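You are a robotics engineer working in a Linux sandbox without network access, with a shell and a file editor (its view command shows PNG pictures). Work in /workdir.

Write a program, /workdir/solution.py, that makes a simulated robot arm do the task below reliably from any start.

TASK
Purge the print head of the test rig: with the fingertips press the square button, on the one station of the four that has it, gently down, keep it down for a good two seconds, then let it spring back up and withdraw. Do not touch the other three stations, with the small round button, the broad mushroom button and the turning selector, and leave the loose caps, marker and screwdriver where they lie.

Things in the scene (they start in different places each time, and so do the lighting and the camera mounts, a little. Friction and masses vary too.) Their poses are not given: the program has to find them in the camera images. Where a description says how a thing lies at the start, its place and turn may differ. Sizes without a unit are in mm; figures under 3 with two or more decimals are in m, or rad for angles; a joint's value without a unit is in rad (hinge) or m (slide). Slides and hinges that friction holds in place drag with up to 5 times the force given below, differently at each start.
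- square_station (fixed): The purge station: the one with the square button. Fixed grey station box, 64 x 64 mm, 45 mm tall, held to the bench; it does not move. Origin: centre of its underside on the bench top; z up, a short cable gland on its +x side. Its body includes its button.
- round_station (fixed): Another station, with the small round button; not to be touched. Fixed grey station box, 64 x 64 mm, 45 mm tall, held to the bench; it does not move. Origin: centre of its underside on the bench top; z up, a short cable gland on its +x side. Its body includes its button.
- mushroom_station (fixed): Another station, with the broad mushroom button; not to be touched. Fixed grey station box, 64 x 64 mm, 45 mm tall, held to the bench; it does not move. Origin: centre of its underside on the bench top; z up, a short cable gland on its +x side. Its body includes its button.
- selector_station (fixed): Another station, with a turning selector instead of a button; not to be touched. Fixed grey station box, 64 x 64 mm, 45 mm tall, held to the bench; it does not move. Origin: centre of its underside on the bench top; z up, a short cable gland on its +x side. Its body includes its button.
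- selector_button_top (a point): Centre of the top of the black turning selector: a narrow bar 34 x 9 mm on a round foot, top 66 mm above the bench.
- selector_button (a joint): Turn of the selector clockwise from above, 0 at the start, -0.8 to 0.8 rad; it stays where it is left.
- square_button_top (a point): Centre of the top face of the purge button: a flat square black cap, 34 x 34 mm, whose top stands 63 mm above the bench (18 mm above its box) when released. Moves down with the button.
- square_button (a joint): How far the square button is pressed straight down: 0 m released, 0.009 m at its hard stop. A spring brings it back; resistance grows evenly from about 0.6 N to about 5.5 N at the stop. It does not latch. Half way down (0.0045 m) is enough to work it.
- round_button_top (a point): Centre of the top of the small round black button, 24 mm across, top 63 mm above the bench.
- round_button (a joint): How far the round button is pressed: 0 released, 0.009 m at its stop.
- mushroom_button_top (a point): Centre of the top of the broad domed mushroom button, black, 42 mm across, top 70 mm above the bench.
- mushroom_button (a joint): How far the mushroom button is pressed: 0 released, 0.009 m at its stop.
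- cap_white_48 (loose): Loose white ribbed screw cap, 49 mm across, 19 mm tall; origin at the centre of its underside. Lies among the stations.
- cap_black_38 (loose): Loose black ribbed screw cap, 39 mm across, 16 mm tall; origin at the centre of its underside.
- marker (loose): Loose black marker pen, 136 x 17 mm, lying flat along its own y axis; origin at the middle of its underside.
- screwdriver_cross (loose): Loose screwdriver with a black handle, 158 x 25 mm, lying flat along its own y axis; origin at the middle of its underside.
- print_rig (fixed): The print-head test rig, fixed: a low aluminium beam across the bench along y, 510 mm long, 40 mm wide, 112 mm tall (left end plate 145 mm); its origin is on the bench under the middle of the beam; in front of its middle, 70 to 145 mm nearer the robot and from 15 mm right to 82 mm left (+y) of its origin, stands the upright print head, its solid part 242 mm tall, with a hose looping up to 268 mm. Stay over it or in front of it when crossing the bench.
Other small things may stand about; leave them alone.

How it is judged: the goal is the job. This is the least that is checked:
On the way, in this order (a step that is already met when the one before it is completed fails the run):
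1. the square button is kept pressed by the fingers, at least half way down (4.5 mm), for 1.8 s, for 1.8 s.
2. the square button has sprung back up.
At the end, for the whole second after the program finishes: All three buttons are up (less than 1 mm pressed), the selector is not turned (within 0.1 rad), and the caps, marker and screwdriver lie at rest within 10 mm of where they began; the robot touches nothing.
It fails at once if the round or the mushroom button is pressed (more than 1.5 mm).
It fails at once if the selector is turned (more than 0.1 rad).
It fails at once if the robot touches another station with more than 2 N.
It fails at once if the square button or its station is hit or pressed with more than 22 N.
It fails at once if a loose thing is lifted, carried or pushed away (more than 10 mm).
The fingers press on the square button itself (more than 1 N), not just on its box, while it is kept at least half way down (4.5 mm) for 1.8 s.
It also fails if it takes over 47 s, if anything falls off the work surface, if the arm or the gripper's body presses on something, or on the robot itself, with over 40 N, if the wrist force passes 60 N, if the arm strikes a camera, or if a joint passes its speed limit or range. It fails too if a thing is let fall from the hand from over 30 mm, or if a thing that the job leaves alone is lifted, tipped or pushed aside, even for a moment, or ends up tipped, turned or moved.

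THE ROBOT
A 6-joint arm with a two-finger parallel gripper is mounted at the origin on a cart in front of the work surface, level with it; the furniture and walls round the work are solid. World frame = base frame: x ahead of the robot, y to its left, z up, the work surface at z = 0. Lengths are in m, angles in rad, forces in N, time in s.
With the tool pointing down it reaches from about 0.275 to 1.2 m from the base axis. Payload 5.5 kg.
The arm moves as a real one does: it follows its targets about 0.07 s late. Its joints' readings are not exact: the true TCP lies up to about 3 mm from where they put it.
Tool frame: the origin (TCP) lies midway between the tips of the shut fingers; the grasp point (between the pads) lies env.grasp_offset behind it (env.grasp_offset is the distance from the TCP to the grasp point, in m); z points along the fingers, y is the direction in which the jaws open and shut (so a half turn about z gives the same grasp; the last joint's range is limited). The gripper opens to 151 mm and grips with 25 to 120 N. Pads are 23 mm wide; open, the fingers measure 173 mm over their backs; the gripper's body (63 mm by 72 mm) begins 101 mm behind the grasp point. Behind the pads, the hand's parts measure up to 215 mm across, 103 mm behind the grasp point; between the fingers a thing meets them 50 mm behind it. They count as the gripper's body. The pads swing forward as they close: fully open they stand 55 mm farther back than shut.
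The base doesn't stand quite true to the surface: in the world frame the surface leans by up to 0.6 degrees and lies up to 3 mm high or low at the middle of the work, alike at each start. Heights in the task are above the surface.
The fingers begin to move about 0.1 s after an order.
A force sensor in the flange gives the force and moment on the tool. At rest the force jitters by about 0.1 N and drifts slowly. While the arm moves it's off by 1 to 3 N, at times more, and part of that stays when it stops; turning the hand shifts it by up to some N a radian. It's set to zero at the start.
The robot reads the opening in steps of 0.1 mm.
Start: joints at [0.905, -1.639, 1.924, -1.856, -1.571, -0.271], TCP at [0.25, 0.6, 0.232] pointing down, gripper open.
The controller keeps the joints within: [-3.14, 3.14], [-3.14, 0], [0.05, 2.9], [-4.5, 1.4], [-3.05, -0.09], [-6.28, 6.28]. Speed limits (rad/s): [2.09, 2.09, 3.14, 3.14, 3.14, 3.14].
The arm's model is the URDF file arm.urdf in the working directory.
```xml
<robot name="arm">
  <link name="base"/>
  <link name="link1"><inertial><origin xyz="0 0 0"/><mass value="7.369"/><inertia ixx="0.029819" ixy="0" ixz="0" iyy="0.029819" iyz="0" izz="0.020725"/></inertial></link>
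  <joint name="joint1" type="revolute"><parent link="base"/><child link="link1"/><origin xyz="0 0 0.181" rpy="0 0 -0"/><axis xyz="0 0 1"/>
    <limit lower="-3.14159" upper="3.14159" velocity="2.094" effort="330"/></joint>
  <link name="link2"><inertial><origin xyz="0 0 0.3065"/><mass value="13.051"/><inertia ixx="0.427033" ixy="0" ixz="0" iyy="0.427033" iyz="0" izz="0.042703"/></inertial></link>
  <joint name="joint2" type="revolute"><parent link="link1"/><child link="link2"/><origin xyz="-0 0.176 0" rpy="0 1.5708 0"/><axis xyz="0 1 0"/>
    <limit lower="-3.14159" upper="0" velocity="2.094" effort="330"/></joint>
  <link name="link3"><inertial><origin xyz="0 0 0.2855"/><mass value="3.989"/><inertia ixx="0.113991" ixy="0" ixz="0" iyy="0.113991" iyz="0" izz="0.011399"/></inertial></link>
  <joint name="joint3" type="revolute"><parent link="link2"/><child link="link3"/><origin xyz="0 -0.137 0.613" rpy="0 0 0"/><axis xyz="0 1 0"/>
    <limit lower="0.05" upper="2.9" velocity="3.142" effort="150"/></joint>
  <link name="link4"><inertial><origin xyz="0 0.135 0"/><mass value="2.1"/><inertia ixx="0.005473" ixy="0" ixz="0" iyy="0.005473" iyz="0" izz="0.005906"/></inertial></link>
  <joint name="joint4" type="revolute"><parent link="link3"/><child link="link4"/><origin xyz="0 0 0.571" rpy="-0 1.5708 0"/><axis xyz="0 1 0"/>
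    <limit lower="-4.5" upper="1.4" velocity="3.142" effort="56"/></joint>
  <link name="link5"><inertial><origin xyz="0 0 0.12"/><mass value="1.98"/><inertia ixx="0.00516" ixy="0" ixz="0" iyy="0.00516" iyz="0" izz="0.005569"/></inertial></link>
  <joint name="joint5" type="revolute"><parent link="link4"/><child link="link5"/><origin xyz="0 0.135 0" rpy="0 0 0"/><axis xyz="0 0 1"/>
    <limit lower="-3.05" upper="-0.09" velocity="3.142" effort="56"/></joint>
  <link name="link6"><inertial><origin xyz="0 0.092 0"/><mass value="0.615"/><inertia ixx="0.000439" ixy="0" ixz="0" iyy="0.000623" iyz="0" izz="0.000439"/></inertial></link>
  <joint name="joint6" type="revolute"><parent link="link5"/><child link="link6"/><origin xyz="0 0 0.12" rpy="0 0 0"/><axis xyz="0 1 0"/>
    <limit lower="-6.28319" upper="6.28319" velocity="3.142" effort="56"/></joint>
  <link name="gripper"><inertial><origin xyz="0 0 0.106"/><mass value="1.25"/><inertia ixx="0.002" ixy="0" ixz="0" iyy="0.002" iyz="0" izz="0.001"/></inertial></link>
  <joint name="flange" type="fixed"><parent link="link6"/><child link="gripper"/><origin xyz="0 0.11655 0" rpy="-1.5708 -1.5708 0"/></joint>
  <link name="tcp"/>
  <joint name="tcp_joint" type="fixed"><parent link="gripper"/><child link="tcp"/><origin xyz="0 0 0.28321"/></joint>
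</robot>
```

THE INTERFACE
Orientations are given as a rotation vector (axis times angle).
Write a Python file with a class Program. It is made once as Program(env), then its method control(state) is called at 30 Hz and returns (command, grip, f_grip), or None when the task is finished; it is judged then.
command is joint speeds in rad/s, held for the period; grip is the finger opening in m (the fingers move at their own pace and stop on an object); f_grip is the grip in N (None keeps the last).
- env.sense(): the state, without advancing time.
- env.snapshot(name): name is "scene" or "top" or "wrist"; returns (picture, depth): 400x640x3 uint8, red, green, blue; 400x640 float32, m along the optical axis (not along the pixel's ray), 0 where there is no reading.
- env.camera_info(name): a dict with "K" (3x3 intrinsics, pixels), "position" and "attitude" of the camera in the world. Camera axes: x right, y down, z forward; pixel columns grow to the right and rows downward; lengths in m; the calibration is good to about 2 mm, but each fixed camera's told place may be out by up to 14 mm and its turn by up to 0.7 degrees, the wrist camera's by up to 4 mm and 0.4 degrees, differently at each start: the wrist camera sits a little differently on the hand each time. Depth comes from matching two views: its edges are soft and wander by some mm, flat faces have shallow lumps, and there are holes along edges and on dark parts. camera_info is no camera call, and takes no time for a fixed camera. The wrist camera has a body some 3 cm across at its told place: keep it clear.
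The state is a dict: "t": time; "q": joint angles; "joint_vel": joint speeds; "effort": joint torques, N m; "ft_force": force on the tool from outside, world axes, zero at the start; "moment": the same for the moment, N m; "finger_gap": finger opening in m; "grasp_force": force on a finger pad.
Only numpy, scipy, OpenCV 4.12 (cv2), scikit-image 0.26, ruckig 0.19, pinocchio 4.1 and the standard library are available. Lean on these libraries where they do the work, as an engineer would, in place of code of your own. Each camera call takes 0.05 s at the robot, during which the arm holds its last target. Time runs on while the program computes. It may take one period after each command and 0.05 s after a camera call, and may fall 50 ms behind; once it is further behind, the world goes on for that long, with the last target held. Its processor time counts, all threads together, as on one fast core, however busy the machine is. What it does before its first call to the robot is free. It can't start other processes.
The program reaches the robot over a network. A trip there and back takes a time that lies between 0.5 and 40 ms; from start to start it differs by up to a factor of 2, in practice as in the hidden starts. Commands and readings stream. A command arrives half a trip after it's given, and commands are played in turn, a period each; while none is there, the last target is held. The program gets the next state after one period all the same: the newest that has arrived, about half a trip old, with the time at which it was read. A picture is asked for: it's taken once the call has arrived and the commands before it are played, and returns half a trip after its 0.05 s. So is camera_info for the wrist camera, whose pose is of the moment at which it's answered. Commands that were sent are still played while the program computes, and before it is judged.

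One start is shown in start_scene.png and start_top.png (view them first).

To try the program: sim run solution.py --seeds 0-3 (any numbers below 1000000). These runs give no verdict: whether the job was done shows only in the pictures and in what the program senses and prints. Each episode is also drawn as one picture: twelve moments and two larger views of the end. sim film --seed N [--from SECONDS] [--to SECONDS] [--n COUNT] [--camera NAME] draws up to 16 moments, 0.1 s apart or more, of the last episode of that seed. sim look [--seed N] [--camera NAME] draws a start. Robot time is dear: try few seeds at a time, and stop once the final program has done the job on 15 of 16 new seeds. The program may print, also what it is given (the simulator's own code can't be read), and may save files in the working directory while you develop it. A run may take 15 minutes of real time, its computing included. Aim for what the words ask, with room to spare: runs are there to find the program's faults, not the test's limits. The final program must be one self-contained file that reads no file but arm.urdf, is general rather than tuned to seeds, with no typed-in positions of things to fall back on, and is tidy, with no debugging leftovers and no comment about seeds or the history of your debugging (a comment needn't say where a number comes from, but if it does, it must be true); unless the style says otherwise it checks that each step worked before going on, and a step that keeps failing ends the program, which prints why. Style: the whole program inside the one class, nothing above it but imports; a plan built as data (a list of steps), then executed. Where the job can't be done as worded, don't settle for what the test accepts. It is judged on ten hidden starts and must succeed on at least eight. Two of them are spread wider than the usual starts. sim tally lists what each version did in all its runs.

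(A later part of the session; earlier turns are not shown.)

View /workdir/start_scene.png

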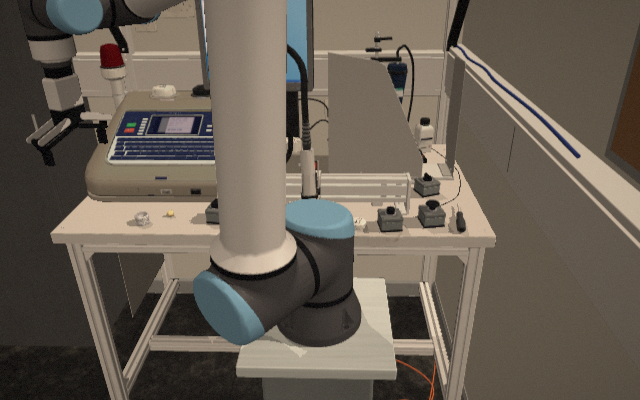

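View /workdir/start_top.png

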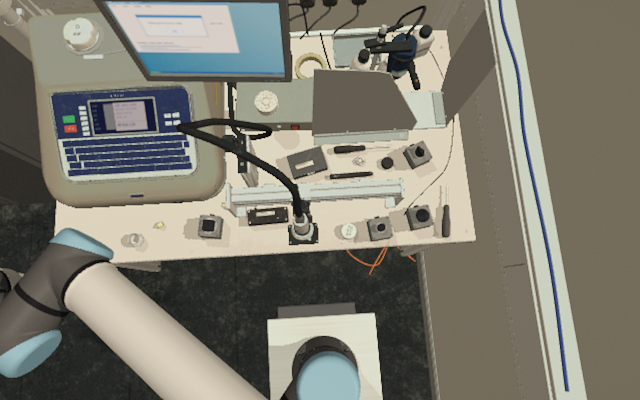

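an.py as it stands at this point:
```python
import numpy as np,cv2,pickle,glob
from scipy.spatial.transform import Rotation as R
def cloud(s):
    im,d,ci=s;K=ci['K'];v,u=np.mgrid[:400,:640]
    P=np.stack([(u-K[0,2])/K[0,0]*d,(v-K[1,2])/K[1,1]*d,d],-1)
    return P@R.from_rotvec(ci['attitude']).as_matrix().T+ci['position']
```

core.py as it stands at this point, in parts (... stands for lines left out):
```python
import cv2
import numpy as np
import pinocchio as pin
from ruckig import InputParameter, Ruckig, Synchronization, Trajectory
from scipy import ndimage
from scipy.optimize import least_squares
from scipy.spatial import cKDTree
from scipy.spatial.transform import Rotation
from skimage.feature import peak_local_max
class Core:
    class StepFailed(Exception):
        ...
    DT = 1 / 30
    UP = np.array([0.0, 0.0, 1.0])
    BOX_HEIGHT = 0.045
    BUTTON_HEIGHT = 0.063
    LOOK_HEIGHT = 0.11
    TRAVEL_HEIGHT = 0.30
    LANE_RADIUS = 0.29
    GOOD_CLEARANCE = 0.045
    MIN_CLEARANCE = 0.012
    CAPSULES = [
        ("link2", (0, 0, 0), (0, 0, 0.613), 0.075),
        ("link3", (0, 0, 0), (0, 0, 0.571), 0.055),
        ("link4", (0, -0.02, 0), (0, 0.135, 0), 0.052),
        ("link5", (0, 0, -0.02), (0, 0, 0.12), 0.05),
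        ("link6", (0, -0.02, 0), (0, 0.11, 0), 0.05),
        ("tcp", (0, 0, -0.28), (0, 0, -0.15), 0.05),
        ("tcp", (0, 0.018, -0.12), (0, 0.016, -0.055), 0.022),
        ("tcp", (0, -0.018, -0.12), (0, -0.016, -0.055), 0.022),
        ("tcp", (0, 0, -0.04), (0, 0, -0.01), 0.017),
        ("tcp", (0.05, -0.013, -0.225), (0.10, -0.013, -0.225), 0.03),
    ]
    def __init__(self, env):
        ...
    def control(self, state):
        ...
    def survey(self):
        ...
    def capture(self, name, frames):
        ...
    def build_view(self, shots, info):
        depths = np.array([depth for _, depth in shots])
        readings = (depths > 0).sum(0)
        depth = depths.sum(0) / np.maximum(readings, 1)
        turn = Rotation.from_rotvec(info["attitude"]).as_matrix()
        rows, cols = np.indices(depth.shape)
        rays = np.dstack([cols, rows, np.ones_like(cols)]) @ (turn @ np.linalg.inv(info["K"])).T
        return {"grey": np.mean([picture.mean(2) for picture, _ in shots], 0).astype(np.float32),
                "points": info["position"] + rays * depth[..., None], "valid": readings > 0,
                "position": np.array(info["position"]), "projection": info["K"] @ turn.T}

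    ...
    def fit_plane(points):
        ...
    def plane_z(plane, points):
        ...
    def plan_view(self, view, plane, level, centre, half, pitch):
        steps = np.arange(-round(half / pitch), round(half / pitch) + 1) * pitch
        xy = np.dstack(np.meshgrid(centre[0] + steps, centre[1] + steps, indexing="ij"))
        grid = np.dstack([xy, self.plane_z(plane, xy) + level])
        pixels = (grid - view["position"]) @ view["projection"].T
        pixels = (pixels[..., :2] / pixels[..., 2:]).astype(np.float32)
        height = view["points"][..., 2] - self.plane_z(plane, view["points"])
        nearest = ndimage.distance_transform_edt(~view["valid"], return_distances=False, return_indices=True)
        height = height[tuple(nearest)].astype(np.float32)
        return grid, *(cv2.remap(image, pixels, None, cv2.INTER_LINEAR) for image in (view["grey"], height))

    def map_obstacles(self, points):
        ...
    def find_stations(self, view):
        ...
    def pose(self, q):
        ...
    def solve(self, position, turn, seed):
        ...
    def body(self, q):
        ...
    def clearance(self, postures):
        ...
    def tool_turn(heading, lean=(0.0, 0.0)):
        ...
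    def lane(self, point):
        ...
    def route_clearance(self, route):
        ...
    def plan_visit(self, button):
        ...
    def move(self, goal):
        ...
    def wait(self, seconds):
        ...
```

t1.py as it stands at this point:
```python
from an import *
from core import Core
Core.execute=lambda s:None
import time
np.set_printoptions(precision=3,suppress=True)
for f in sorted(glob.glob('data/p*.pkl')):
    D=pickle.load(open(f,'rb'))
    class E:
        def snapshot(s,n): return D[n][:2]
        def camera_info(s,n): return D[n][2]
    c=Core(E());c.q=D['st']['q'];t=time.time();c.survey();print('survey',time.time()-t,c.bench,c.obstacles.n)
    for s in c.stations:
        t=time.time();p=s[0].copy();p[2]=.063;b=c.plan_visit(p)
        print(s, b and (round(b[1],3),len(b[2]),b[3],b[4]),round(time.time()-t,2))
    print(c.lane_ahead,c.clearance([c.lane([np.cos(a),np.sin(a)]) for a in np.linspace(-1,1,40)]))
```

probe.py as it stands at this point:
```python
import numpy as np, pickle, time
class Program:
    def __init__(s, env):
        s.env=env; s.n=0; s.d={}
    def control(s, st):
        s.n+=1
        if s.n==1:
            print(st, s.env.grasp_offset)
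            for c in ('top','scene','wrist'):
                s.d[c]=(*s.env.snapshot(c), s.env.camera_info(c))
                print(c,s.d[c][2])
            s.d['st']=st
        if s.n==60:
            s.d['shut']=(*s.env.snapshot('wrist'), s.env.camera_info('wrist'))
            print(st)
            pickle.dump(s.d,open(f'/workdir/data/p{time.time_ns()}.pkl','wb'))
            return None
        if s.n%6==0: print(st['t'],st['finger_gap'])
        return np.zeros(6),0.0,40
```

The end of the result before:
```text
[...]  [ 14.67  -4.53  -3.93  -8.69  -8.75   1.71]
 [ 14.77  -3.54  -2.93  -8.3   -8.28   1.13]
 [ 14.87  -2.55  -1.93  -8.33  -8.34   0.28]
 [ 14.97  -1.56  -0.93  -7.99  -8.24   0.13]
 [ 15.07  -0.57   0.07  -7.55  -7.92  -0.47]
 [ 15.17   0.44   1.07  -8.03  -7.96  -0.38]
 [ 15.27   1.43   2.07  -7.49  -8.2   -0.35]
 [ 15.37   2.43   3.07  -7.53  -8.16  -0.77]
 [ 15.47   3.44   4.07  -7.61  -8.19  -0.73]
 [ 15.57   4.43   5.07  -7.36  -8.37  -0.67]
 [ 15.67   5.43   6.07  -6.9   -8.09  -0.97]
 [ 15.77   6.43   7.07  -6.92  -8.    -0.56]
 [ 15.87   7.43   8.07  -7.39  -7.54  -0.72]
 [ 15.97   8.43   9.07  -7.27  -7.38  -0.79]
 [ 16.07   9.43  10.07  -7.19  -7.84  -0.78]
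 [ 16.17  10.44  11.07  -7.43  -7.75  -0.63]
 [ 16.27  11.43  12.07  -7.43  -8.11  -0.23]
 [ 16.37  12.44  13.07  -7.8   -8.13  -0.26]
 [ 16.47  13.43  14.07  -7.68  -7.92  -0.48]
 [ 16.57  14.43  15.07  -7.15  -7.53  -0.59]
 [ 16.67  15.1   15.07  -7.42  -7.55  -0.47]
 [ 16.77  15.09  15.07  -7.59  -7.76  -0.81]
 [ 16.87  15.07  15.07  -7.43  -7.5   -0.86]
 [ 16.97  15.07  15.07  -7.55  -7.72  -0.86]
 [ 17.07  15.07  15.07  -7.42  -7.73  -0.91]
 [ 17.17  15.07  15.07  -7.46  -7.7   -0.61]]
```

```bash
cd /workdir; cat > solution.py <<'E'
import cv2
import numpy as np
import pinocchio as pin
from ruckig import InputParameter, Ruckig, Synchronization, Trajectory
from scipy import ndimage
from scipy.optimize import least_squares
from scipy.spatial import cKDTree
from scipy.spatial.transform import Rotation
from skimage.feature import peak_local_max


class Program:
    """Press and hold the square purge button with the shut fingertips.

    The top camera finds the stations and the obstacles, the wrist camera confirms and
    locates the square button, and the force sensor guides the press. The steps of the
    plan are generators that yield one joint target per control period.
    """

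    class StepFailed(Exception):
        """A step's check did not pass."""

    DT = 1 / 30
    UP = np.array([0.0, 0.0, 1.0])
    GRIP_FORCE = 40.0
    MAX_TRIES = 3

    BUTTON_HEIGHT = 0.063    # released square button above the bench
    BUTTON_TRAVEL = 0.009
    LOOK_HEIGHT = 0.16       # fingertips above the button for the wrist picture
    STANDOFF = 0.014         # fingertips above the button before and after the press
    HEIGHT_DOUBT = 0.008     # allowed error of the button's height as seen
    EASE_BACK = 0.0018       # rise from the hard stop to the holding depth
    HOLD_TIME = 2.2

    CONTACT_FORCE = 2.2      # the fingertips are certainly on the spring
    CREEP_FORCE = 3.3        # the button is about half way down
    STOP_FORCE = 7.2         # more than the spring alone can give
    BUMP_FORCE = 20.0        # change of force that aborts a free move

    # The bench is crossed along a lane round the base, in front of the rig.
    TRAVEL_HEIGHT = 0.30
    LANE_RADIUS = 0.29
    ELBOW_UP = np.array([-0.6, -2.4, 2.2, -1.4, -1.57, 2.5])
    GOOD_CLEARANCE = 0.045
    MIN_CLEARANCE = 0.005

    # Envelope of the arm, shut hand and wrist camera: frame, two end points, radius.
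    CAPSULES = [
        ("link2", (0, 0, 0), (0, 0, 0.613), 0.075),
        ("link3", (0, 0, 0), (0, 0, 0.571), 0.055),
        ("link4", (0, -0.02, 0), (0, 0.135, 0), 0.052),
        ("link5", (0, 0, -0.02), (0, 0, 0.12), 0.05),
        ("link6", (0, -0.02, 0), (0, 0.11, 0), 0.05),
        ("tcp", (0, 0, -0.28), (0, 0, -0.15), 0.05),
        ("tcp", (0, 0.018, -0.12), (0, 0.016, -0.055), 0.022),
        ("tcp", (0, -0.018, -0.12), (0, -0.016, -0.055), 0.022),
        ("tcp", (0, 0, -0.04), (0, 0, -0.01), 0.017),
        ("tcp", (0.05, -0.013, -0.225), (0.10, -0.013, -0.225), 0.03),
    ]

    def __init__(self, env):
        cv2.setNumThreads(1)
        self.env = env
        self.model = pin.buildModelFromUrdf("arm.urdf")
        self.data = self.model.createData()
        self.tcp = self.model.getFrameId("tcp")
        self.spheres, self.radii = self.build_envelope()
        self.lane_ahead = self.solve(np.array([self.LANE_RADIUS, 0.0, self.TRAVEL_HEIGHT]),
                                     self.tool_turn(np.pi, np.zeros(2)), self.ELBOW_UP)

        self.state = None
        self.q = None            # joint target reached by the commands given so far
        self.obstacles = None
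        self.stations = []       # button positions, the most square-looking first
        self.look_q = None       # posture from which the square button is seen
        self.button = None       # centre of its top face
        self.button_rise = None  # its height above the bench as seen before the press
        self.free_force = 0.0    # vertical force reading with nothing touched

        # Name, action, and the step to go back to if it fails.
        plan = [
            ("survey", self.survey, "survey"),
            ("find button", self.find_button, "find button"),
            ("approach", self.approach, "find button"),
            ("press", self.press, "find button"),
            ("hold", self.hold, "find button"),
            ("release", self.release, "withdraw"),
            ("withdraw", self.withdraw, "withdraw"),
        ]
        self.runner = self.execute(plan)

    def control(self, state):
        self.state = state
        if self.q is None:
            self.q = np.array(state["q"], dtype=float)
        target = next(self.runner, None)
        if target is None:
            return None
        speeds = (target - self.q) / self.DT
        self.q = target
        return speeds, 0.0, self.GRIP_FORCE

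    def execute(self, plan):
        names = [name for name, _, _ in plan]
        failures = dict.fromkeys(names, 0)
        index = 0
        while index < len(plan):
            name, action, resume_at = plan[index]
            try:
                yield from action()
                index += 1
            except self.StepFailed as reason:
                failures[name] += 1
                print(f"Step '{name}' failed: {reason}.")
                yield from self.back_off()
                if failures[name] == self.MAX_TRIES:
                    print(f"Giving up: '{name}' failed {self.MAX_TRIES} times.")
                    return
                index = names.index(resume_at)
        print("Purge done: the square button was held down and is back up.")

    def require(self, condition, reason):
        if not condition:
            raise self.StepFailed(reason)

    # ------------------------------------------------------------------ steps

    def survey(self):
        """Map the obstacles and the stations with the top camera."""
        yield from self.wait(0.1)
        view = self.capture("top")
        points = view["points"][view["valid"]]
        reach = np.hypot(points[:, 0], points[:, 1])
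        bench = self.fit_bench(points[(reach > 0.3) & (reach < 0.9) & (points[:, 0] > 0)], 0.04)
        self.obstacles = self.map_obstacles(points, bench)
        self.stations = self.find_stations(view, bench)
        self.require(self.stations, "no station is in view")

    def find_button(self):
        """Look at the stations from close by until the square button is confirmed."""
        for station in self.stations:
            route = self.plan_visit(station)
            if route is None:
                print(f"No clear way to the station at {station[:2].round(3)}.")
                continue
            yield from self.follow(route)
            found = self.measure_button(station) or self.measure_button(station)
            if found:
                self.look_q = self.q
                self.button, self.button_rise = found
                self.stations = [station]
                return
        raise self.StepFailed("no reachable station shows a square button")

    def approach(self):
        """Bring the shut fingertips just above the button and zero the force there."""
        self.require(self.state["finger_gap"] < 0.003, "the fingers are not shut")
        turn = self.pose(self.q).rotation
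        # A leaning hand touches with one edge of its tips: bring that edge nearer the middle.
        aim = self.button + 0.025 * np.r_[turn[:2, 2], 0.0]
        goal = self.solve(aim + self.STANDOFF * self.UP, turn, self.q)
        self.require(goal is not None, "the button is out of reach")
        yield from self.follow([goal])
        readings = []
        for target in self.wait(0.3):
            yield target
            readings.append(self.state["ft_force"][2])
        self.free_force = np.mean(readings)

    def press(self):
        """Creep down until the hard stop is felt, then ease off it onto the spring."""
        top = self.button[2]
        floor = top - self.BUTTON_TRAVEL - self.HEIGHT_DOUBT
        yield from self.slide(top - 0.007, 0.008, self.CREEP_FORCE)
        yield from self.slide(floor, 0.0025, self.STOP_FORCE)
        self.require(self.push() > self.STOP_FORCE, "the button's stop was not felt")
        yield from self.slide(self.height() + self.EASE_BACK, 0.01)
        yield from self.wait(0.2)

    def hold(self):
        """Keep still; the spring must go on pushing back, which nothing rigid would."""
        for target in self.wait(self.HOLD_TIME):
            self.require(self.CONTACT_FORCE < self.push() < 1.5 * self.STOP_FORCE,
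                         f"{self.push():.1f} N is not the force of the pressed spring")
            yield target

    def release(self):
        """Let the button rise under the fingertips and leave it."""
        yield from self.slide(self.button[2] + self.STANDOFF, 0.02)
        yield from self.wait(0.2)
        self.require(self.push() < self.CONTACT_FORCE, "the fingertips still feel a force")

    def withdraw(self):
        """Rise clear and see that the button stands as high as it did before."""
        yield from self.follow([self.look_q])
        found = self.measure_button(self.button)
        self.require(found and found[1] > self.button_rise - 0.001, "the button is not seen back up")

    def back_off(self):
        """After a failure near the button, go straight up from it."""
        yield from self.wait(0.2)
        if self.look_q is not None and self.height() < self.button[2] + self.LOOK_HEIGHT / 2:
            try:
                yield from self.slide(self.height() + 0.02, 0.03)
                yield from self.follow([self.look_q])
            except self.StepFailed as reason:
                print(f"Could not back off: {reason}.")

    # ----------------------------------------------------------------- vision

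    def capture(self, camera):
        """Average a few frames into a grey picture and world points."""
        pictures, depths = map(np.array, zip(*(self.env.snapshot(camera) for _ in range(3))))
        info = self.env.camera_info(camera)
        readings = (depths > 0).sum(0)
        depth = depths.sum(0) / np.maximum(readings, 1)
        projection = info["K"] @ Rotation.from_rotvec(info["attitude"]).as_matrix().T
        rows, cols = np.indices(depth.shape)
        rays = np.dstack([cols, rows, np.ones_like(cols)]) @ np.linalg.inv(projection).T
        points = info["position"] + rays * depth[..., None]
        valid = readings > 0
        self.require(valid.any(), f"the {camera} camera gives no depth")
        nearest = ndimage.distance_transform_edt(~valid, return_distances=False, return_indices=True)
        return {"grey": pictures.mean(axis=(0, 3)), "points": points[tuple(nearest)], "valid": valid,
                "position": info["position"], "projection": projection}

    def fit_bench(self, points, tolerance):
        """Robust plane z = a x + b y + c through the points near z = 0."""
        points = points[abs(points[:, 2]) < tolerance][::10]
        self.require(len(points) > 50, "the bench is not in view")
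        start = [0.0, 0.0, np.median(points[:, 2])]
        return least_squares(lambda plane: self.plane_z(plane, points) - points[:, 2], start,
                             loss="cauchy", f_scale=0.002).x

    @staticmethod
    def plane_z(plane, points):
        return points[..., :2] @ plane[:2] + plane[2]

    def plan_view(self, view, bench, centre, half_width, pitch):
        """Resample a view on a grid at button height: grid points, grey, height above the bench."""
        steps = np.arange(-round(half_width / pitch), round(half_width / pitch) + 1) * pitch
        xy = np.dstack(np.meshgrid(centre[0] + steps, centre[1] + steps, indexing="ij"))
        grid = np.dstack([xy, self.plane_z(bench, xy) + self.BUTTON_HEIGHT])
        pixels = (grid - view["position"]) @ view["projection"].T
        pixels = (pixels[..., :2] / pixels[..., 2:]).astype(np.float32)
        height = view["points"][..., 2] - self.plane_z(bench, view["points"])
        grey, height = (cv2.remap(image.astype(np.float32), pixels, None, cv2.INTER_LINEAR)
                        for image in (view["grey"], height))
        return grid, grey, height

    def map_obstacles(self, points, bench):
        """Search tree of all that is taller than the stations, less the robot and stray readings."""
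        points = points - np.outer(self.plane_z(bench, points), self.UP)
        reach = np.hypot(points[:, 0], points[:, 1])
        points = points[(points[:, 2] > 0.085) & (reach > 0.27) & (reach < 1.1)]
        voxels = np.round(points / 0.008).astype(int) @ [1, 1000, 1000000]
        points = points[np.unique(voxels, return_index=True)[1]]
        points = points[cKDTree(self.body(self.q)).query(points)[0] > 0.14]
        return cKDTree(points[cKDTree(points).query(points, k=6)[0][:, -1] < 0.02])

    def find_stations(self, view, bench):
        """Buttons on free-standing boxes of a station's size, the most square-looking first."""
        pitch = 0.002
        grid, _, height = self.plan_view(view, bench, (0.6, 0.0), 0.7, pitch)
        box_high = cv2.medianBlur(((height > 0.033) & (height < 0.085)).astype(np.uint8), 5)
        room = cv2.GaussianBlur(cv2.distanceTransform(box_high, cv2.DIST_L2, 5), (0, 0), 2) * pitch
        rated = []
        for i, j in peak_local_max(room, min_distance=20, threshold_abs=0.018):
            distance = np.linalg.norm(grid[..., :2] - grid[i, j, :2], axis=2)
            surround = height[(distance > 0.048) & (distance < 0.058)]
            if np.mean(abs(surround) < 0.025) > 0.5:
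                rated.append(self.rate_button(view, bench, grid[i, j]))
        rated.sort(key=lambda entry: -entry[0])
        return [np.r_[xy, self.BUTTON_HEIGHT] for _, xy in rated[:4]]

    def rate_button(self, view, bench, centre):
        """How much the dark patch on a box is like the square cap and unlike a disc, and where it is."""
        grid, grey, _ = self.plan_view(view, bench, centre, 0.04, 0.001)
        half = 26
        x, y = np.mgrid[-half:half + 1, -half:half + 1]
        radius = np.hypot(x, y)
        window = (radius <= half).astype(np.float32)

        def match(background):
            shape = cv2.GaussianBlur(background.astype(np.float32), (0, 0), 1.5)
            scores = cv2.matchTemplate(grey, shape, cv2.TM_CCOEFF_NORMED, mask=window)
            _, score, _, (j, i) = cv2.minMaxLoc(np.nan_to_num(scores, posinf=0.0, neginf=0.0))
            return score, (i + half, j + half)

        angles = np.radians(np.arange(0, 90, 10))
        square, cell = max(match(np.maximum(abs(c * x + s * y), abs(c * y - s * x)) > 17)
                           for c, s in zip(np.cos(angles), np.sin(angles)))
        disc = max(match(radius > size)[0] for size in (12, 15, 21))
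        return square + (square - disc), grid[cell][:2]

    def measure_button(self, guess):
        """The square cap's centre and height above the bench from wrist depth; None if it is not there."""
        view = self.capture("wrist")
        points = view["points"][view["valid"]]
        bench = self.fit_bench(points[np.linalg.norm(points[:, :2] - guess[:2], axis=1) < 0.15], 0.02)
        grid, _, height = self.plan_view(view, bench, guess, 0.07, 0.001)
        raised = ((height > 0.057) & (height < 0.08)).astype(np.uint8)
        raised = cv2.morphologyEx(raised, cv2.MORPH_OPEN, cv2.getStructuringElement(cv2.MORPH_ELLIPSE, (5, 5)))
        for outline in cv2.findContours(raised, cv2.RETR_EXTERNAL, cv2.CHAIN_APPROX_NONE)[0]:
            sides_mm = cv2.minAreaRect(outline)[1]
            if min(sides_mm) < 29 or max(sides_mm) > 39:
                continue
            inside = cv2.drawContours(np.zeros_like(raised), [outline], 0, 1, cv2.FILLED) > 0
            centre, rise = grid[inside].mean(0), np.median(height[inside])
            fill = cv2.contourArea(outline) / np.prod(sides_mm)
            if (fill > 0.81 and abs(rise - self.BUTTON_HEIGHT) < 0.003
                    and np.linalg.norm(centre[:2] - guess[:2]) < 0.045):
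                return centre, rise
        return None

    # ------------------------------------------------ kinematics and planning

    def pose(self, q):
        pin.framesForwardKinematics(self.model, self.data, q)
        return self.data.oMf[self.tcp].copy()

    def solve(self, position, turn, seed):
        """Joint angles near the seed for a TCP pose; None if there are none within the limits."""
        q = seed.copy()
        for _ in range(40):
            pose = self.pose(q)
            error = np.r_[position - pose.translation, pin.log3(turn @ pose.rotation.T)]
            if np.linalg.norm(error) < 1e-6:
                inside = (q > self.model.lowerPositionLimit + 0.1) & (q < self.model.upperPositionLimit - 0.1)
                return q if inside.all() else None
            jacobian = pin.computeFrameJacobian(self.model, self.data, q, self.tcp, pin.LOCAL_WORLD_ALIGNED)
            step = np.linalg.solve(jacobian.T @ jacobian + 1e-6 * np.eye(6), jacobian.T @ error)
            q += step / max(1.0, abs(step).max() / 0.5)
        return None

    @staticmethod
    def tool_turn(heading, lean):
        """Tool pointing down, its camera towards the heading, the wrist leaning by (x, y) rad."""
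        down = Rotation.from_euler("xz", [np.pi, heading])
        return (Rotation.from_rotvec([-lean[1], lean[0], 0.0]) * down).as_matrix()

    def build_envelope(self):
        """Fill the capsules with spheres: their centres by frame, and all their radii."""
        spheres, radii = [], []
        for frame, start, end, radius in self.CAPSULES:
            count = int(np.ceil(np.linalg.norm(np.subtract(end, start)) / (0.7 * radius))) + 1
            spheres.append((self.model.getFrameId(frame), np.linspace(start, end, count)))
            radii += [radius] * count
        return spheres, np.array(radii)

    def body(self, q):
        """World centres of the envelope's spheres."""
        pin.framesForwardKinematics(self.model, self.data, q)
        frames = self.data.oMf
        return np.vstack([local @ frames[i].rotation.T + frames[i].translation for i, local in self.spheres])

    def clearance(self, route):
        """Least gap to the obstacles along a route of postures, capped at what is ample."""
        postures = [q for start, end in zip(route, route[1:])
                    for q in np.linspace(start, end, int(abs(end - start).max() / 0.06) + 2)]
        distance, _ = self.obstacles.query([self.body(q) for q in postures], distance_upper_bound=0.13)
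        return min((distance - self.radii).min(), self.GOOD_CLEARANCE)

    def lane(self, point):
        """Posture on the lane at a point's bearing, the camera facing the base."""
        return self.lane_ahead + np.r_[np.arctan2(point[1], point[0]), np.zeros(5)]

    def descents(self, button):
        """Ways down to a button with the hand turned and leant: (merit, cost, postures), best first."""
        inward = np.arctan2(button[1], button[0]) + np.pi
        levels = (self.TRAVEL_HEIGHT, button[2] + self.LOOK_HEIGHT, button[2] - self.BUTTON_TRAVEL)
        leans = [np.zeros(2)] + [size * np.array([np.cos(angle), np.sin(angle)])
                                 for size in (0.12, 0.24) for angle in np.arange(8) * np.pi / 4]
        options = []
        for lean in leans:
            for swing in np.radians([0, 30, -30, 60, -60, 90, -90, 120, -120]):
                turn = self.tool_turn(inward + swing, lean)
                column = [self.solve(np.r_[button[:2], z], turn, self.lane(button)) for z in levels]
                if all(q is not None for q in column):
                    cost = 0.06 * np.linalg.norm(lean) + 0.002 * abs(swing)
                    options.append((self.clearance(column) - cost, cost, column))
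        return sorted(options, key=lambda option: -option[0])

    def plan_visit(self, button):
        """The clearest route to a posture from which a button can be seen and pressed, or None."""
        here = self.pose(self.q)
        raised = self.solve(np.r_[here.translation[:2], self.TRAVEL_HEIGHT], here.rotation, self.q)
        self.require(raised is not None, "the hand cannot be raised")
        best_score, best_route = -np.inf, None
        for merit, cost, column in self.descents(button)[:20]:
            if merit <= best_score:
                break
            for detour in ([], [self.lane(here.translation), self.lane(button)]):
                route = [raised, *detour, *column[:2]]
                gap = min(merit + cost, self.clearance(route))
                score = gap - cost - 0.001 * len(detour)
                if gap > self.MIN_CLEARANCE and score > best_score:
                    best_score, best_route = score, route
        return best_route

    # ----------------------------------------------------------------- motion

    def height(self):
        return self.pose(self.q).translation[2]

    def push(self):
        """Upward force on the fingertips."""
        return self.state["ft_force"][2] - self.free_force

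    def wait(self, seconds):
        for _ in range(round(seconds / self.DT)):
            yield self.q

    def follow(self, route):
        """Move through postures on straight joint-space lines and settle at the last."""
        yield self.q
        for goal in route:
            request = InputParameter(6)
            request.current_position = self.q.tolist()
            request.target_position = goal.tolist()
            request.max_velocity = [1.1, 1.1, 1.4, 1.6, 1.6, 2.2]
            request.max_acceleration = [2.5, 2.5, 3.0, 4.0, 4.0, 6.0]
            request.max_jerk = [15.0, 15.0, 15.0, 15.0, 15.0, 30.0]
            request.synchronization = Synchronization.Phase
            path = Trajectory(6)
            Ruckig(6).calculate(request, path)
            force_before = np.array(self.state["ft_force"])
            for t in np.arange(self.DT, path.duration + self.DT, self.DT):
                bump = np.linalg.norm(self.state["ft_force"] - force_before)
                self.require(bump < self.BUMP_FORCE, "the hand met something on its way")
                yield np.array(path.at_time(min(t, path.duration))[0])
        yield from self.wait(0.4)
        self.require(abs(self.state["q"] - self.q).max() < 0.005, "the arm did not reach its target")

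    def slide(self, goal_z, speed, force_limit=np.inf):
        """Move the TCP vertically to a height, stopping early at the force limit."""
        start = self.pose(self.q)
        xy, start_z = start.translation[:2], start.translation[2]
        count = int(np.ceil(abs(goal_z - start_z) / (speed * self.DT)))
        for z in np.linspace(start_z, goal_z, count + 1)[1:]:
            if self.push() > force_limit:
                return
            target = self.solve(np.r_[xy, z], start.rotation, self.q)
            self.require(target is not None, "the arm is at a joint limit")
            yield target
E
cat > mkdev.sh <<'E'
sed 's/^class Program:/class Base:/' solution.py > dev.py
cat >> dev.py <<'X'

import pickle, time
class Program(Base):
    def __init__(s, env):
        s.L=[]; s.shots=[]; s.step=''
        super().__init__(env)
    def control(s, st):
        r=super().control(st)
        s.L.append((st['t'],s.pose(st['q']).translation[2],st['ft_force'][2]-s.free_force,s.step))
        if r is None:
            t,z,f=np.array([l[:3] for l in s.L]).T; n=np.array([l[3] for l in s.L])
            k=n=='press'; h=n=='hold'
            if h.any():
                stop=z[k].min()
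                print(f"t={t[-1]:.1f} stop_vs_seen={1e3*(stop-s.button[2]):.1f}mm peak={f[k].max():.1f} hold F={f[h].min():.1f}..{f[h].max():.1f} above_stop={1e3*(z[h].mean()-stop):.1f}mm halfdown={(z<stop+.0045).sum()/30:.1f}s")
            pickle.dump((s.obstacles.data,s.shots),open(f'/workdir/data/d{time.time_ns()}.pkl','wb'))
        return r
    def press(s): s.step='press'; yield from super().press()
    def hold(s): s.step='hold'; yield from super().hold(); s.step=''
    def capture(s,c): v=super().capture(c); s.shots.append(v); return v
    def rate_button(s,*a): r=super().rate_button(*a); print('rate',round(r[0],2),r[1].round(3),end='; '); return r
    def plan_visit(s,b):
        r=super().plan_visit(b)
        if r: print('\nroute',len(r),'gap',round(s.clearance(r),3),'lean',s.pose(r[-1]).rotation[:2,2].round(2))
        return r
    def measure_button(s,g):
        r=super().measure_button(g); print('seen',r and ((r[0]-g).round(4),round(float(r[1]),4)),'holes',round(1-s.shots[-1]['valid'][130:200,290:380].mean(),2)); return r
X
E
sh mkdev.sh
cat > t4.py <<'E'
from an import *
from solution import Program
import time
for f in sorted(glob.glob('data/p*.pkl'))[::2]:
    D=pickle.load(open(f,'rb'))
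    class E:
        def snapshot(s,n): return D[n][:2]
        def camera_info(s,n): return D[n][2]
    c=Program(E());c.q=D['st']['q'];list(c.survey());print(c.stations)
    for p in [(.38,.24),(.43,.24),(.44,.3),(.45,.36),(.38,.52),(.45,.5),(.38,-.05),(.43,-.06),(.44,-.2),(.37,-.39),(.45,-.39),(.55,-.39),(.64,-.39),(.65,-.3),(.58,-.27),(.55,-.3)]:
        t=time.time();b=np.r_[p,.063];r=c.plan_visit(b);t=time.time()-t
        if r is None: print(p,None);continue
        T=c.pose(r[-1]);low=c.solve(b-[0,0,.009],T.rotation,r[-1])
        print(p,len(r),round(c.clearance(r),3),round(c.clearance([r[-1],low]),3),T.rotation[:2,2].round(2),T.rotation[:2,0].round(1),round(t,2))
E
python3 t4.py
```

```bash
cd /workdir; for s in 0 17 23 26; do sim run dev.py --seeds $s; done
```

```text
[array([ 0.403, -0.345,  0.063]), array([0.436, 0.418, 0.063]), array([ 0.421, -0.104,  0.063]), array([ 0.615, -0.357,  0.063])]
(0.38, 0.24) 3 0.045 0.045 [ 0. -0.] [-0.8 -0.5] 1.07
(0.43, 0.24) 3 0.045 0.021 [0. 0.] [-1.  0.] 1.06
(0.44, 0.3) 3 0.045 0.034 [0. 0.] [-0.6  0.8] 1.23
(0.45, 0.36) 3 0.045 0.045 [ 0. -0.] [-0.8 -0.6] 0.99
(0.38, 0.52) 3 0.045 0.045 [0. 0.] [-0.6 -0.8] 0.61
(0.45, 0.5) 3 0.045 0.045 [0. 0.] [-0.7 -0.7] 0.9
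(0.38, -0.05) 5 0.045 0.038 [-0. -0.] [-1.   0.1] 1.48
(0.43, -0.06) 5 0.045 0.041 [-0. -0.] [-1.   0.1] 1.17
(0.44, -0.2) 5 0.045 0.033 [-0. -0.] [-1.  -0.1] 2.12
(0.37, -0.39) 5 0.036 0.036 [-0.   -0.24] [-0.7  0.7] 1.73
(0.45, -0.39) 5 0.045 0.041 [ 0.   -0.24] [-0.3  0.9] 1.81
(0.55, -0.39) 5 0.045 0.042 [ 0.   -0.24] [-0.4  0.9] 1.43
(0.64, -0.39) 5 0.042 0.04 [ 0.   -0.24] [-0.5  0.9] 1.44
(0.65, -0.3) 5 0.045 0.04 [ 0.12 -0.  ] [-0.9  0.4] 1.84
(0.58, -0.27) 5 0.045 0.027 [ 0. -0.] [-0.9  0.4] 2.06
(0.55, -0.3) 5 0.045 0.026 [ 0. -0.] [-0.5  0.9] 2.2
[array([0.41 , 0.289, 0.063]), array([ 0.46 , -0.341,  0.063]), array([ 0.439, -0.115,  0.063]), array([ 0.627, -0.351,  0.063])]
(0.38, 0.24) 3 0.045 0.045 [ 0. -0.] [-0.8 -0.5] 1.0
(0.43, 0.24) 3 0.045 0.02 [0. 0.] [-1.  0.] 1.06
(0.44, 0.3) 3 0.045 0.037 [0. 0.] [-0.6  0.8] 1.05
(0.45, 0.36) 3 0.045 0.045 [ 0. -0.] [-0.8 -0.6] 1.0
(0.38, 0.52) 3 0.045 0.045 [0. 0.] [-0.6 -0.8] 0.8
(0.45, 0.5) 3 0.045 0.045 [0. 0.] [-0.7 -0.7] 0.85
(0.38, -0.05) 5 0.045 0.045 [0.   0.12] [-0.9 -0.4] 1.53
(0.43, -0.06) 5 0.045 0.036 [-0. -0.] [-1.   0.1] 1.21
(0.44, -0.2) 5 0.045 0.028 [-0. -0.] [-0.9  0.4] 1.75
(0.37, -0.39) 5 0.04 0.039 [-0.   -0.24] [-0.7  0.7] 1.39
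(0.45, -0.39) 5 0.045 0.041 [ 0.   -0.24] [-0.3  0.9] 1.55
(0.55, -0.39) 5 0.045 0.045 [ 0.   -0.24] [-0.4  0.9] 1.43
(0.64, -0.39) 5 0.045 0.045 [ 0.   -0.24] [-0.5  0.9] 1.05
(0.65, -0.3) 5 0.045 0.037 [ 0.12 -0.  ] [-0.9  0.4] 1.34
(0.58, -0.27) 5 0.045 0.03 [ 0. -0.] [-0.9  0.4] 1.47
(0.55, -0.3) 5 0.045 0.024 [ 0. -0.] [-0.5  0.9] 1.31
```

```text
seed 0: ran (18.64 s, 1.58 s of it while the program computed)
  peaks (forces smoothed over 0.04 s; joint_speed as a share of its limit): {'wrist_N': 8.93, 'joint_speed': 0.7}
  printed:
    rate 0.76 [ 0.46  -0.341]; rate 0.44 [ 0.439 -0.115]; rate 1.09 [0.41  0.289]; rate 0.32 [ 0.627 -0.351]; 
    route 3 gap 0.045 lean [0. 0.]
    seen (array([-0.0093, -0.0006, -0.001 ]), 0.0628) holes 0.0
    seen (array([-0.,  0.,  0.]), 0.0627) holes 0.0
    Purge done: the square button was held down and is back up.
    t=17.0 stop_vs_seen=-10.2mm peak=8.9 hold F=4.1..4.7 above_stop=1.7mm halfdown=4.6s
seed 0 drawn, picture: /workdir/pics/film_8_0.png
1 run
seed 17: ran (21.59 s, 1.73 s of it while the program computed)
  peaks (forces smoothed over 0.04 s; joint_speed as a share of its limit): {'wrist_N': 10.02, 'joint_speed': 0.7}
  printed:
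    rate 0.29 [0.414 0.35 ]; rate 1.04 [ 0.394 -0.329]; rate 0.62 [ 0.569 -0.355]; rate 0.75 [ 0.394 -0.082]; 
    route 5 gap 0.045 lean [-0. -0.]
    seen (array([ 0.0118, -0.0104,  0.003 ]), 0.0629) holes 0.0
    seen (array([ 0.0001, -0.0001, -0.0001]), 0.063) holes 0.01
    Purge done: the square button was held down and is back up.
    t=19.9 stop_vs_seen=-10.1mm peak=9.1 hold F=3.1..3.8 above_stop=1.6mm halfdown=4.3s
seed 17 drawn, picture: /workdir/pics/film_9_17.png
1 run
seed 23: ran (22.11 s, 1.62 s of it while the program computed)
  peaks (forces smoothed over 0.04 s; joint_speed as a share of its limit): {'wrist_N': 8.87, 'joint_speed': 0.7}
  printed:
    rate 0.23 [0.436 0.317]; rate 0.79 [ 0.409 -0.117]; rate 1.03 [ 0.579 -0.332]; rate 0.68 [ 0.425 -0.331]; 
    route 5 gap 0.045 lean [ 0. -0.]
    seen (array([0.0052, 0.0086, 0.0046]), 0.063) holes 0.0
    seen (array([-0.0001, -0.    ,  0.    ]), 0.0629) holes 0.0
    Purge done: the square button was held down and is back up.
    t=20.4 stop_vs_seen=-11.5mm peak=8.4 hold F=4.4..4.9 above_stop=1.6mm halfdown=4.7s
seed 23 drawn, picture: /workdir/pics/film_10_23.png
1 run
seed 26: ran (17.73 s, 1.31 s of it while the program computed)
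  peaks (forces smoothed over 0.04 s; joint_speed as a share of its limit): {'wrist_N': 9.82, 'joint_speed': 0.7}
  printed:
    rate 1.08 [0.399 0.371]; rate 0.69 [ 0.563 -0.352]; rate 0.07 [ 0.418 -0.106]; rate 0.5 [ 0.438 -0.324]; 
    route 3 gap 0.045 lean [ 0. -0.]
    seen (array([ 0.0152, -0.0065, -0.0022]), 0.0632) holes 0.0
    seen (array([-0.0001,  0.    , -0.    ]), 0.0632) holes 0.0
    Purge done: the square button was held down and is back up.
    t=16.1 stop_vs_seen=-9.1mm peak=9.0 hold F=4.1..4.6 above_stop=1.6mm halfdown=4.3s
seed 26 drawn, picture: /workdir/pics/film_11_26.png
1 run
```

```bash
cd /workdir; sim film --seed 23 --from 8 --to 21 --n 12 --camera wrist
```

View /workdir/pics/film_10_23.png

```text
picture: /workdir/pics/part_0_23.png
```

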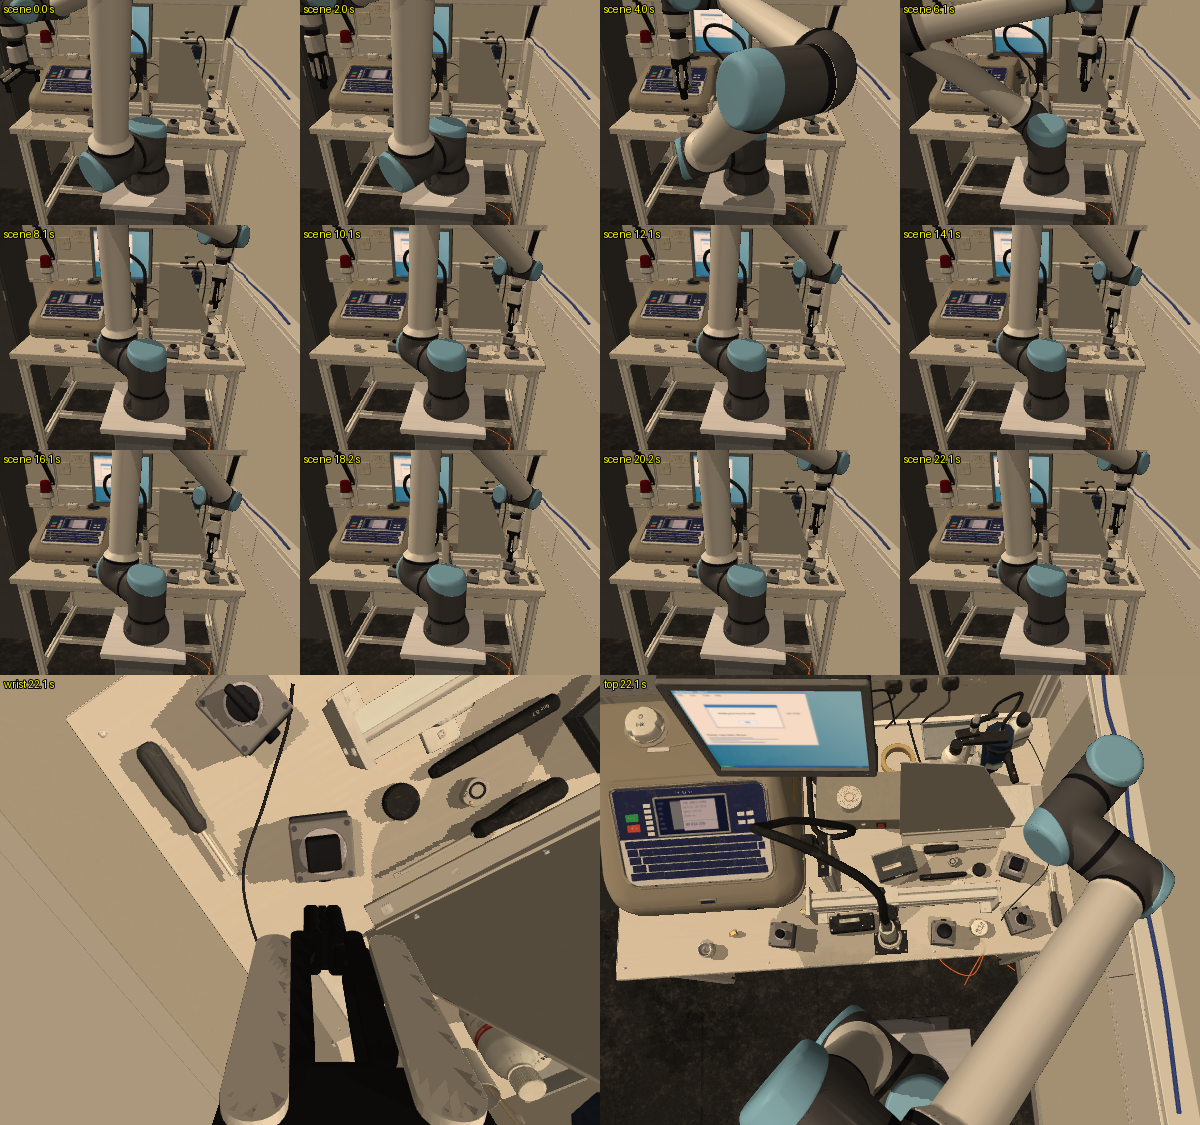

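View /workdir/pics/part_0_23.png

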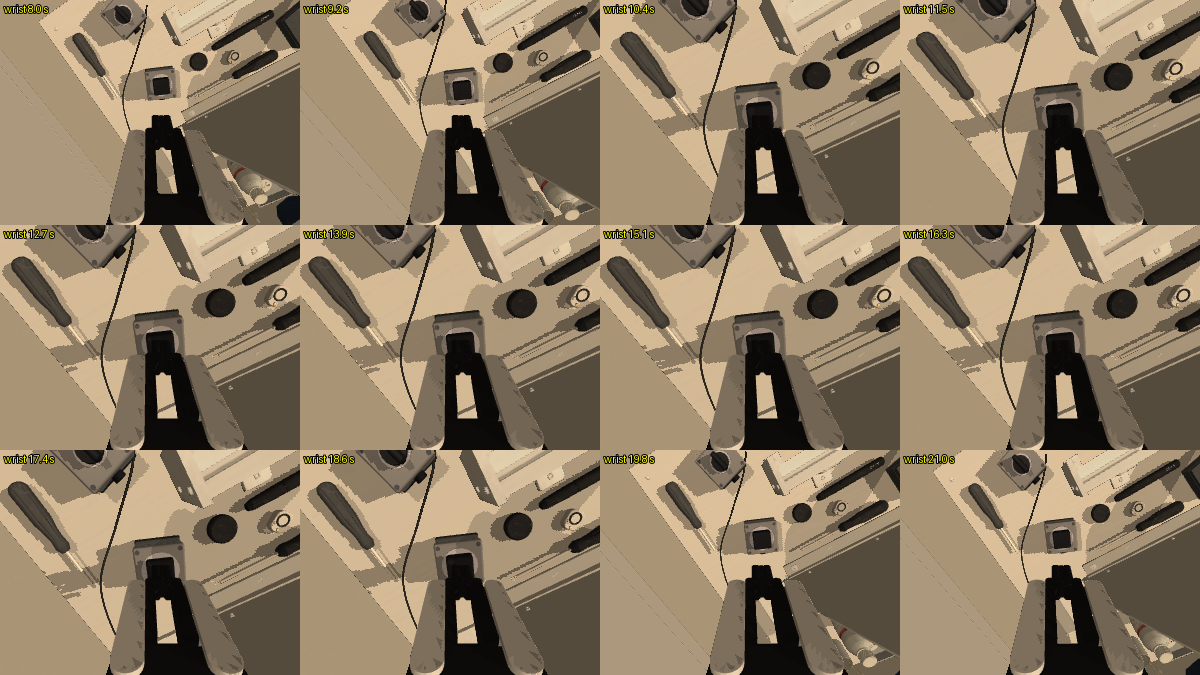

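```bash
cd /workdir; python3 - <<'E'
s=open('solution.py').read()
s=s.replace("CONTACT_FORCE = 2.2      # the fingertips are certainly on the spring","CONTACT_FORCE = 1.8      # the fingertips are on the spring")
s=s.replace("STOP_FORCE = 7.2 ","STOP_FORCE = 7.8 ").replace("BUMP_FORCE = 20.0","BUMP_FORCE = 25.0").replace("HOLD_TIME = 2.2","HOLD_TIME = 2.0")
s=s.replace('self.push() < self.CONTACT_FORCE, "the fingertips still','self.push() < self.CREEP_FORCE, "the fingertips still')
open('solution.py','w').write(s)
E
sh mkdev.sh; cp dev.py stress.py; cat >> stress.py <<'E'
    def find_stations(s,*a): return super().find_stations(*a)[::-1]
    def descents(s,b): return [o for o in super().descents(b) if o[1]>.014]
E
sim run stress.py --seeds 2-2;  sim run stress.py --seeds 15
```

```text
seed 2: stopped at 38.20 s: the program stopped with an error, or used up its computing time (38.2 s, 4.83 s of it while the program computed)
  peaks (forces smoothed over 0.04 s; joint_speed as a share of its limit): {'wrist_N': 9.26, 'joint_speed': 0.7}
  printed:
    Traceback (most recent call last):
      File "/workdir/stress.py", line 462, in control
        pickle.dump((s.obstacles.data,s.shots),open(f'/workdir/data/d{time.time_ns()}.pkl','wb'))
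        ~~~~~~~~~~~^^^^^^^^^^^^^^^^^^^^^^^^^^^^^^^^^^^^^^^^^^^^^^^^^^^^^^^^^^^^^^^^^^^^^^^^^^^^^^
    OSError: [Errno 27] File too large
    rate 0.69 [0.436 0.418]; rate 1.04 [ 0.403 -0.345]; rate 0.62 [ 0.421 -0.104]; rate 0.35 [ 0.615 -0.357]; rate 0.21 [ 1.128 -0.385]; 
    route 5 gap 0.045 lean [-0.17 -0.17]
    seen None holes 0.0
    seen None holes 0.0
    
    route 3 gap 0.045 lean [ 0.17 -0.17]
    seen None holes 0.0
    seen None holes 0.0
    
    route 5 gap 0.045 lean [ 0.   -0.24]
    seen None holes 0.0
    seen None holes 0.0
    
    route 5 gap 0.045 lean [-0.24 -0.  ]
    seen (array([-0.0079, -0.0045,  0.0008]), 0.063) holes 0.03
    seen (array([-0.0001, -0.0002, -0.0001]), 0.063) holes 0.03
    Purge done: the square button was held down and is back up.
    t=38.0 stop_vs_seen=-4.8mm peak=8.9 hold F=3.8..4.5 above_stop=1.6mm halfdown=3.9s
seed 2 drawn, picture: /workdir/pics/film_12_2.png
1 run
seed 15: stopped at 35.93 s: the program stopped with an error, or used up its computing time (35.93 s, 4.47 s of it while the program computed)
  peaks (forces smoothed over 0.04 s; joint_speed as a share of its limit): {'wrist_N': 8.36, 'joint_speed': 0.7}
  printed:
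    Traceback (most recent call last):
      File "/workdir/stress.py", line 462, in control
        pickle.dump((s.obstacles.data,s.shots),open(f'/workdir/data/d{time.time_ns()}.pkl','wb'))
        ~~~~~~~~~~~^^^^^^^^^^^^^^^^^^^^^^^^^^^^^^^^^^^^^^^^^^^^^^^^^^^^^^^^^^^^^^^^^^^^^^^^^^^^^^
    OSError: [Errno 27] File too large
    rate 0.29 [ 0.397 -0.327]; rate 1.08 [0.439 0.357]; rate 0.66 [ 0.611 -0.334]; rate 0.54 [ 0.425 -0.095]; 
    route 5 gap 0.045 lean [-0.24 -0.  ]
    seen None holes 0.03
    seen None holes 0.02
    
    route 3 gap 0.045 lean [0.24 0.  ]
    seen None holes 0.0
    seen None holes 0.0
    
    route 3 gap 0.045 lean [ 0.   -0.24]
    seen None holes 0.0
    seen None holes 0.0
    
    route 5 gap 0.045 lean [ 0.   -0.24]
    seen (array([ 0.0041, -0.0096, -0.0004]), 0.0631) holes 0.0
    seen (array([-0.    , -0.0001,  0.    ]), 0.0631) holes 0.0
    Purge done: the square button was held down and is back up.
    t=35.8 stop_vs_seen=-7.9mm peak=8.5 hold F=4.4..4.9 above_stop=1.6mm halfdown=4.5s
seed 15 drawn, picture: /workdir/pics/film_13_15.png
1 run
```

```bash
cd /workdir; rm -f data/d*.pkl; python3 - <<'E'
s=open('solution.py').read()
s=s.replace("CREEP_FORCE = 3.3","CREEP_FORCE = 3.0")
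s=s.replace('''is not the force of the pressed spring")
            yield target
''','''is not the force of the pressed spring")
            yield target
        print(f"Held the button at {self.button[:2].round(3)} down with {self.push():.1f} N.")
''')
open('solution.py','w').write(s)
E
sim run solution.py --seeds 100-107
```

```text
seed 100: ran (21.9 s, 2.81 s of it while the program computed)
  peaks (forces smoothed over 0.04 s; joint_speed as a share of its limit): {'wrist_N': 9.64, 'joint_speed': 0.7}
  printed:
    Held the button at [ 0.413 -0.148] down with 4.7 N.
    Purge done: the square button was held down and is back up.
seed 101: ran (17.87 s, 15.72 s of it while the program computed)
  peaks (forces smoothed over 0.04 s; joint_speed as a share of its limit): {'wrist_N': 0.24, 'joint_speed': 0.0}
  printed:
    No clear way to the station at [ 0.528 -0.32 ].
    No clear way to the station at [0.423 0.346].
    No clear way to the station at [ 0.635 -0.335].
    No clear way to the station at [ 0.399 -0.158].
    Step 'find button' failed: no reachable station shows a square button.
    No clear way to the station at [ 0.528 -0.32 ].
    No clear way to the station at [0.423 0.346].
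    No clear way to the station at [ 0.635 -0.335].
    No clear way to the station at [ 0.399 -0.158].
    Step 'find button' failed: no reachable station shows a square button.
    No clear way to the station at [ 0.528 -0.32 ].
    No clear way to the station at [0.423 0.346].
    No clear way to the station at [ 0.635 -0.335].
    No clear way to the station at [ 0.399 -0.158].
    Step 'find button' failed: no reachable station shows a square button.
    Giving up: 'find button' failed 3 times.
seed 102: ran (20.38 s, 1.62 s of it while the program computed)
  peaks (forces smoothed over 0.04 s; joint_speed as a share of its limit): {'wrist_N': 8.58, 'joint_speed': 0.7}
  printed:
    Held the button at [ 0.43  -0.335] down with 4.3 N.
    Purge done: the square button was held down and is back up.
seed 103: ran (20.6 s, 2.14 s of it while the program computed)
  peaks (forces smoothed over 0.04 s; joint_speed as a share of its limit): {'wrist_N': 10.2, 'joint_speed': 0.7}
  printed:
    Held the button at [ 0.405 -0.189] down with 4.2 N.
    Purge done: the square button was held down and is back up.
seed 104: ran (21.77 s, 2.11 s of it while the program computed)
  peaks (forces smoothed over 0.04 s; joint_speed as a share of its limit): {'wrist_N': 8.94, 'joint_speed': 0.7}
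  printed:
    Held the button at [ 0.61  -0.326] down with 4.5 N.
    Purge done: the square button was held down and is back up.
seed 105: ran (18.48 s, 2.09 s of it while the program computed)
  peaks (forces smoothed over 0.04 s; joint_speed as a share of its limit): {'wrist_N': 9.59, 'joint_speed': 0.7}
  printed:
    Held the button at [0.383 0.369] down with 4.1 N.
    Purge done: the square button was held down and is back up.
seed 106: ran (21.94 s, 1.98 s of it while the program computed)
  peaks (forces smoothed over 0.04 s; joint_speed as a share of its limit): {'wrist_N': 9.88, 'joint_speed': 0.7}
  printed:
    Held the button at [ 0.624 -0.334] down with 4.6 N.
    Purge done: the square button was held down and is back up.
seed 107: ran (17.52 s, 1.5 s of it while the program computed)
  peaks (forces smoothed over 0.04 s; joint_speed as a share of its limit): {'wrist_N': 8.76, 'joint_speed': 0.7}
  printed:
    Held the button at [0.392 0.37 ] down with 4.6 N.
    Purge done: the square button was held down and is back up.
seed 100 drawn, picture: /workdir/pics/film_21_100.png
seed 101 drawn, picture: /workdir/pics/film_21_101.png
seed 102 drawn, picture: /workdir/pics/film_21_102.png
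seed 103 drawn, picture: /workdir/pics/film_21_103.png
seed 104 drawn, picture: /workdir/pics/film_21_104.png
seed 105 drawn, picture: /workdir/pics/film_21_105.png
seed 106 drawn, picture: /workdir/pics/film_21_106.png
seed 107 drawn, picture: /workdir/pics/film_21_107.png
8 run
```

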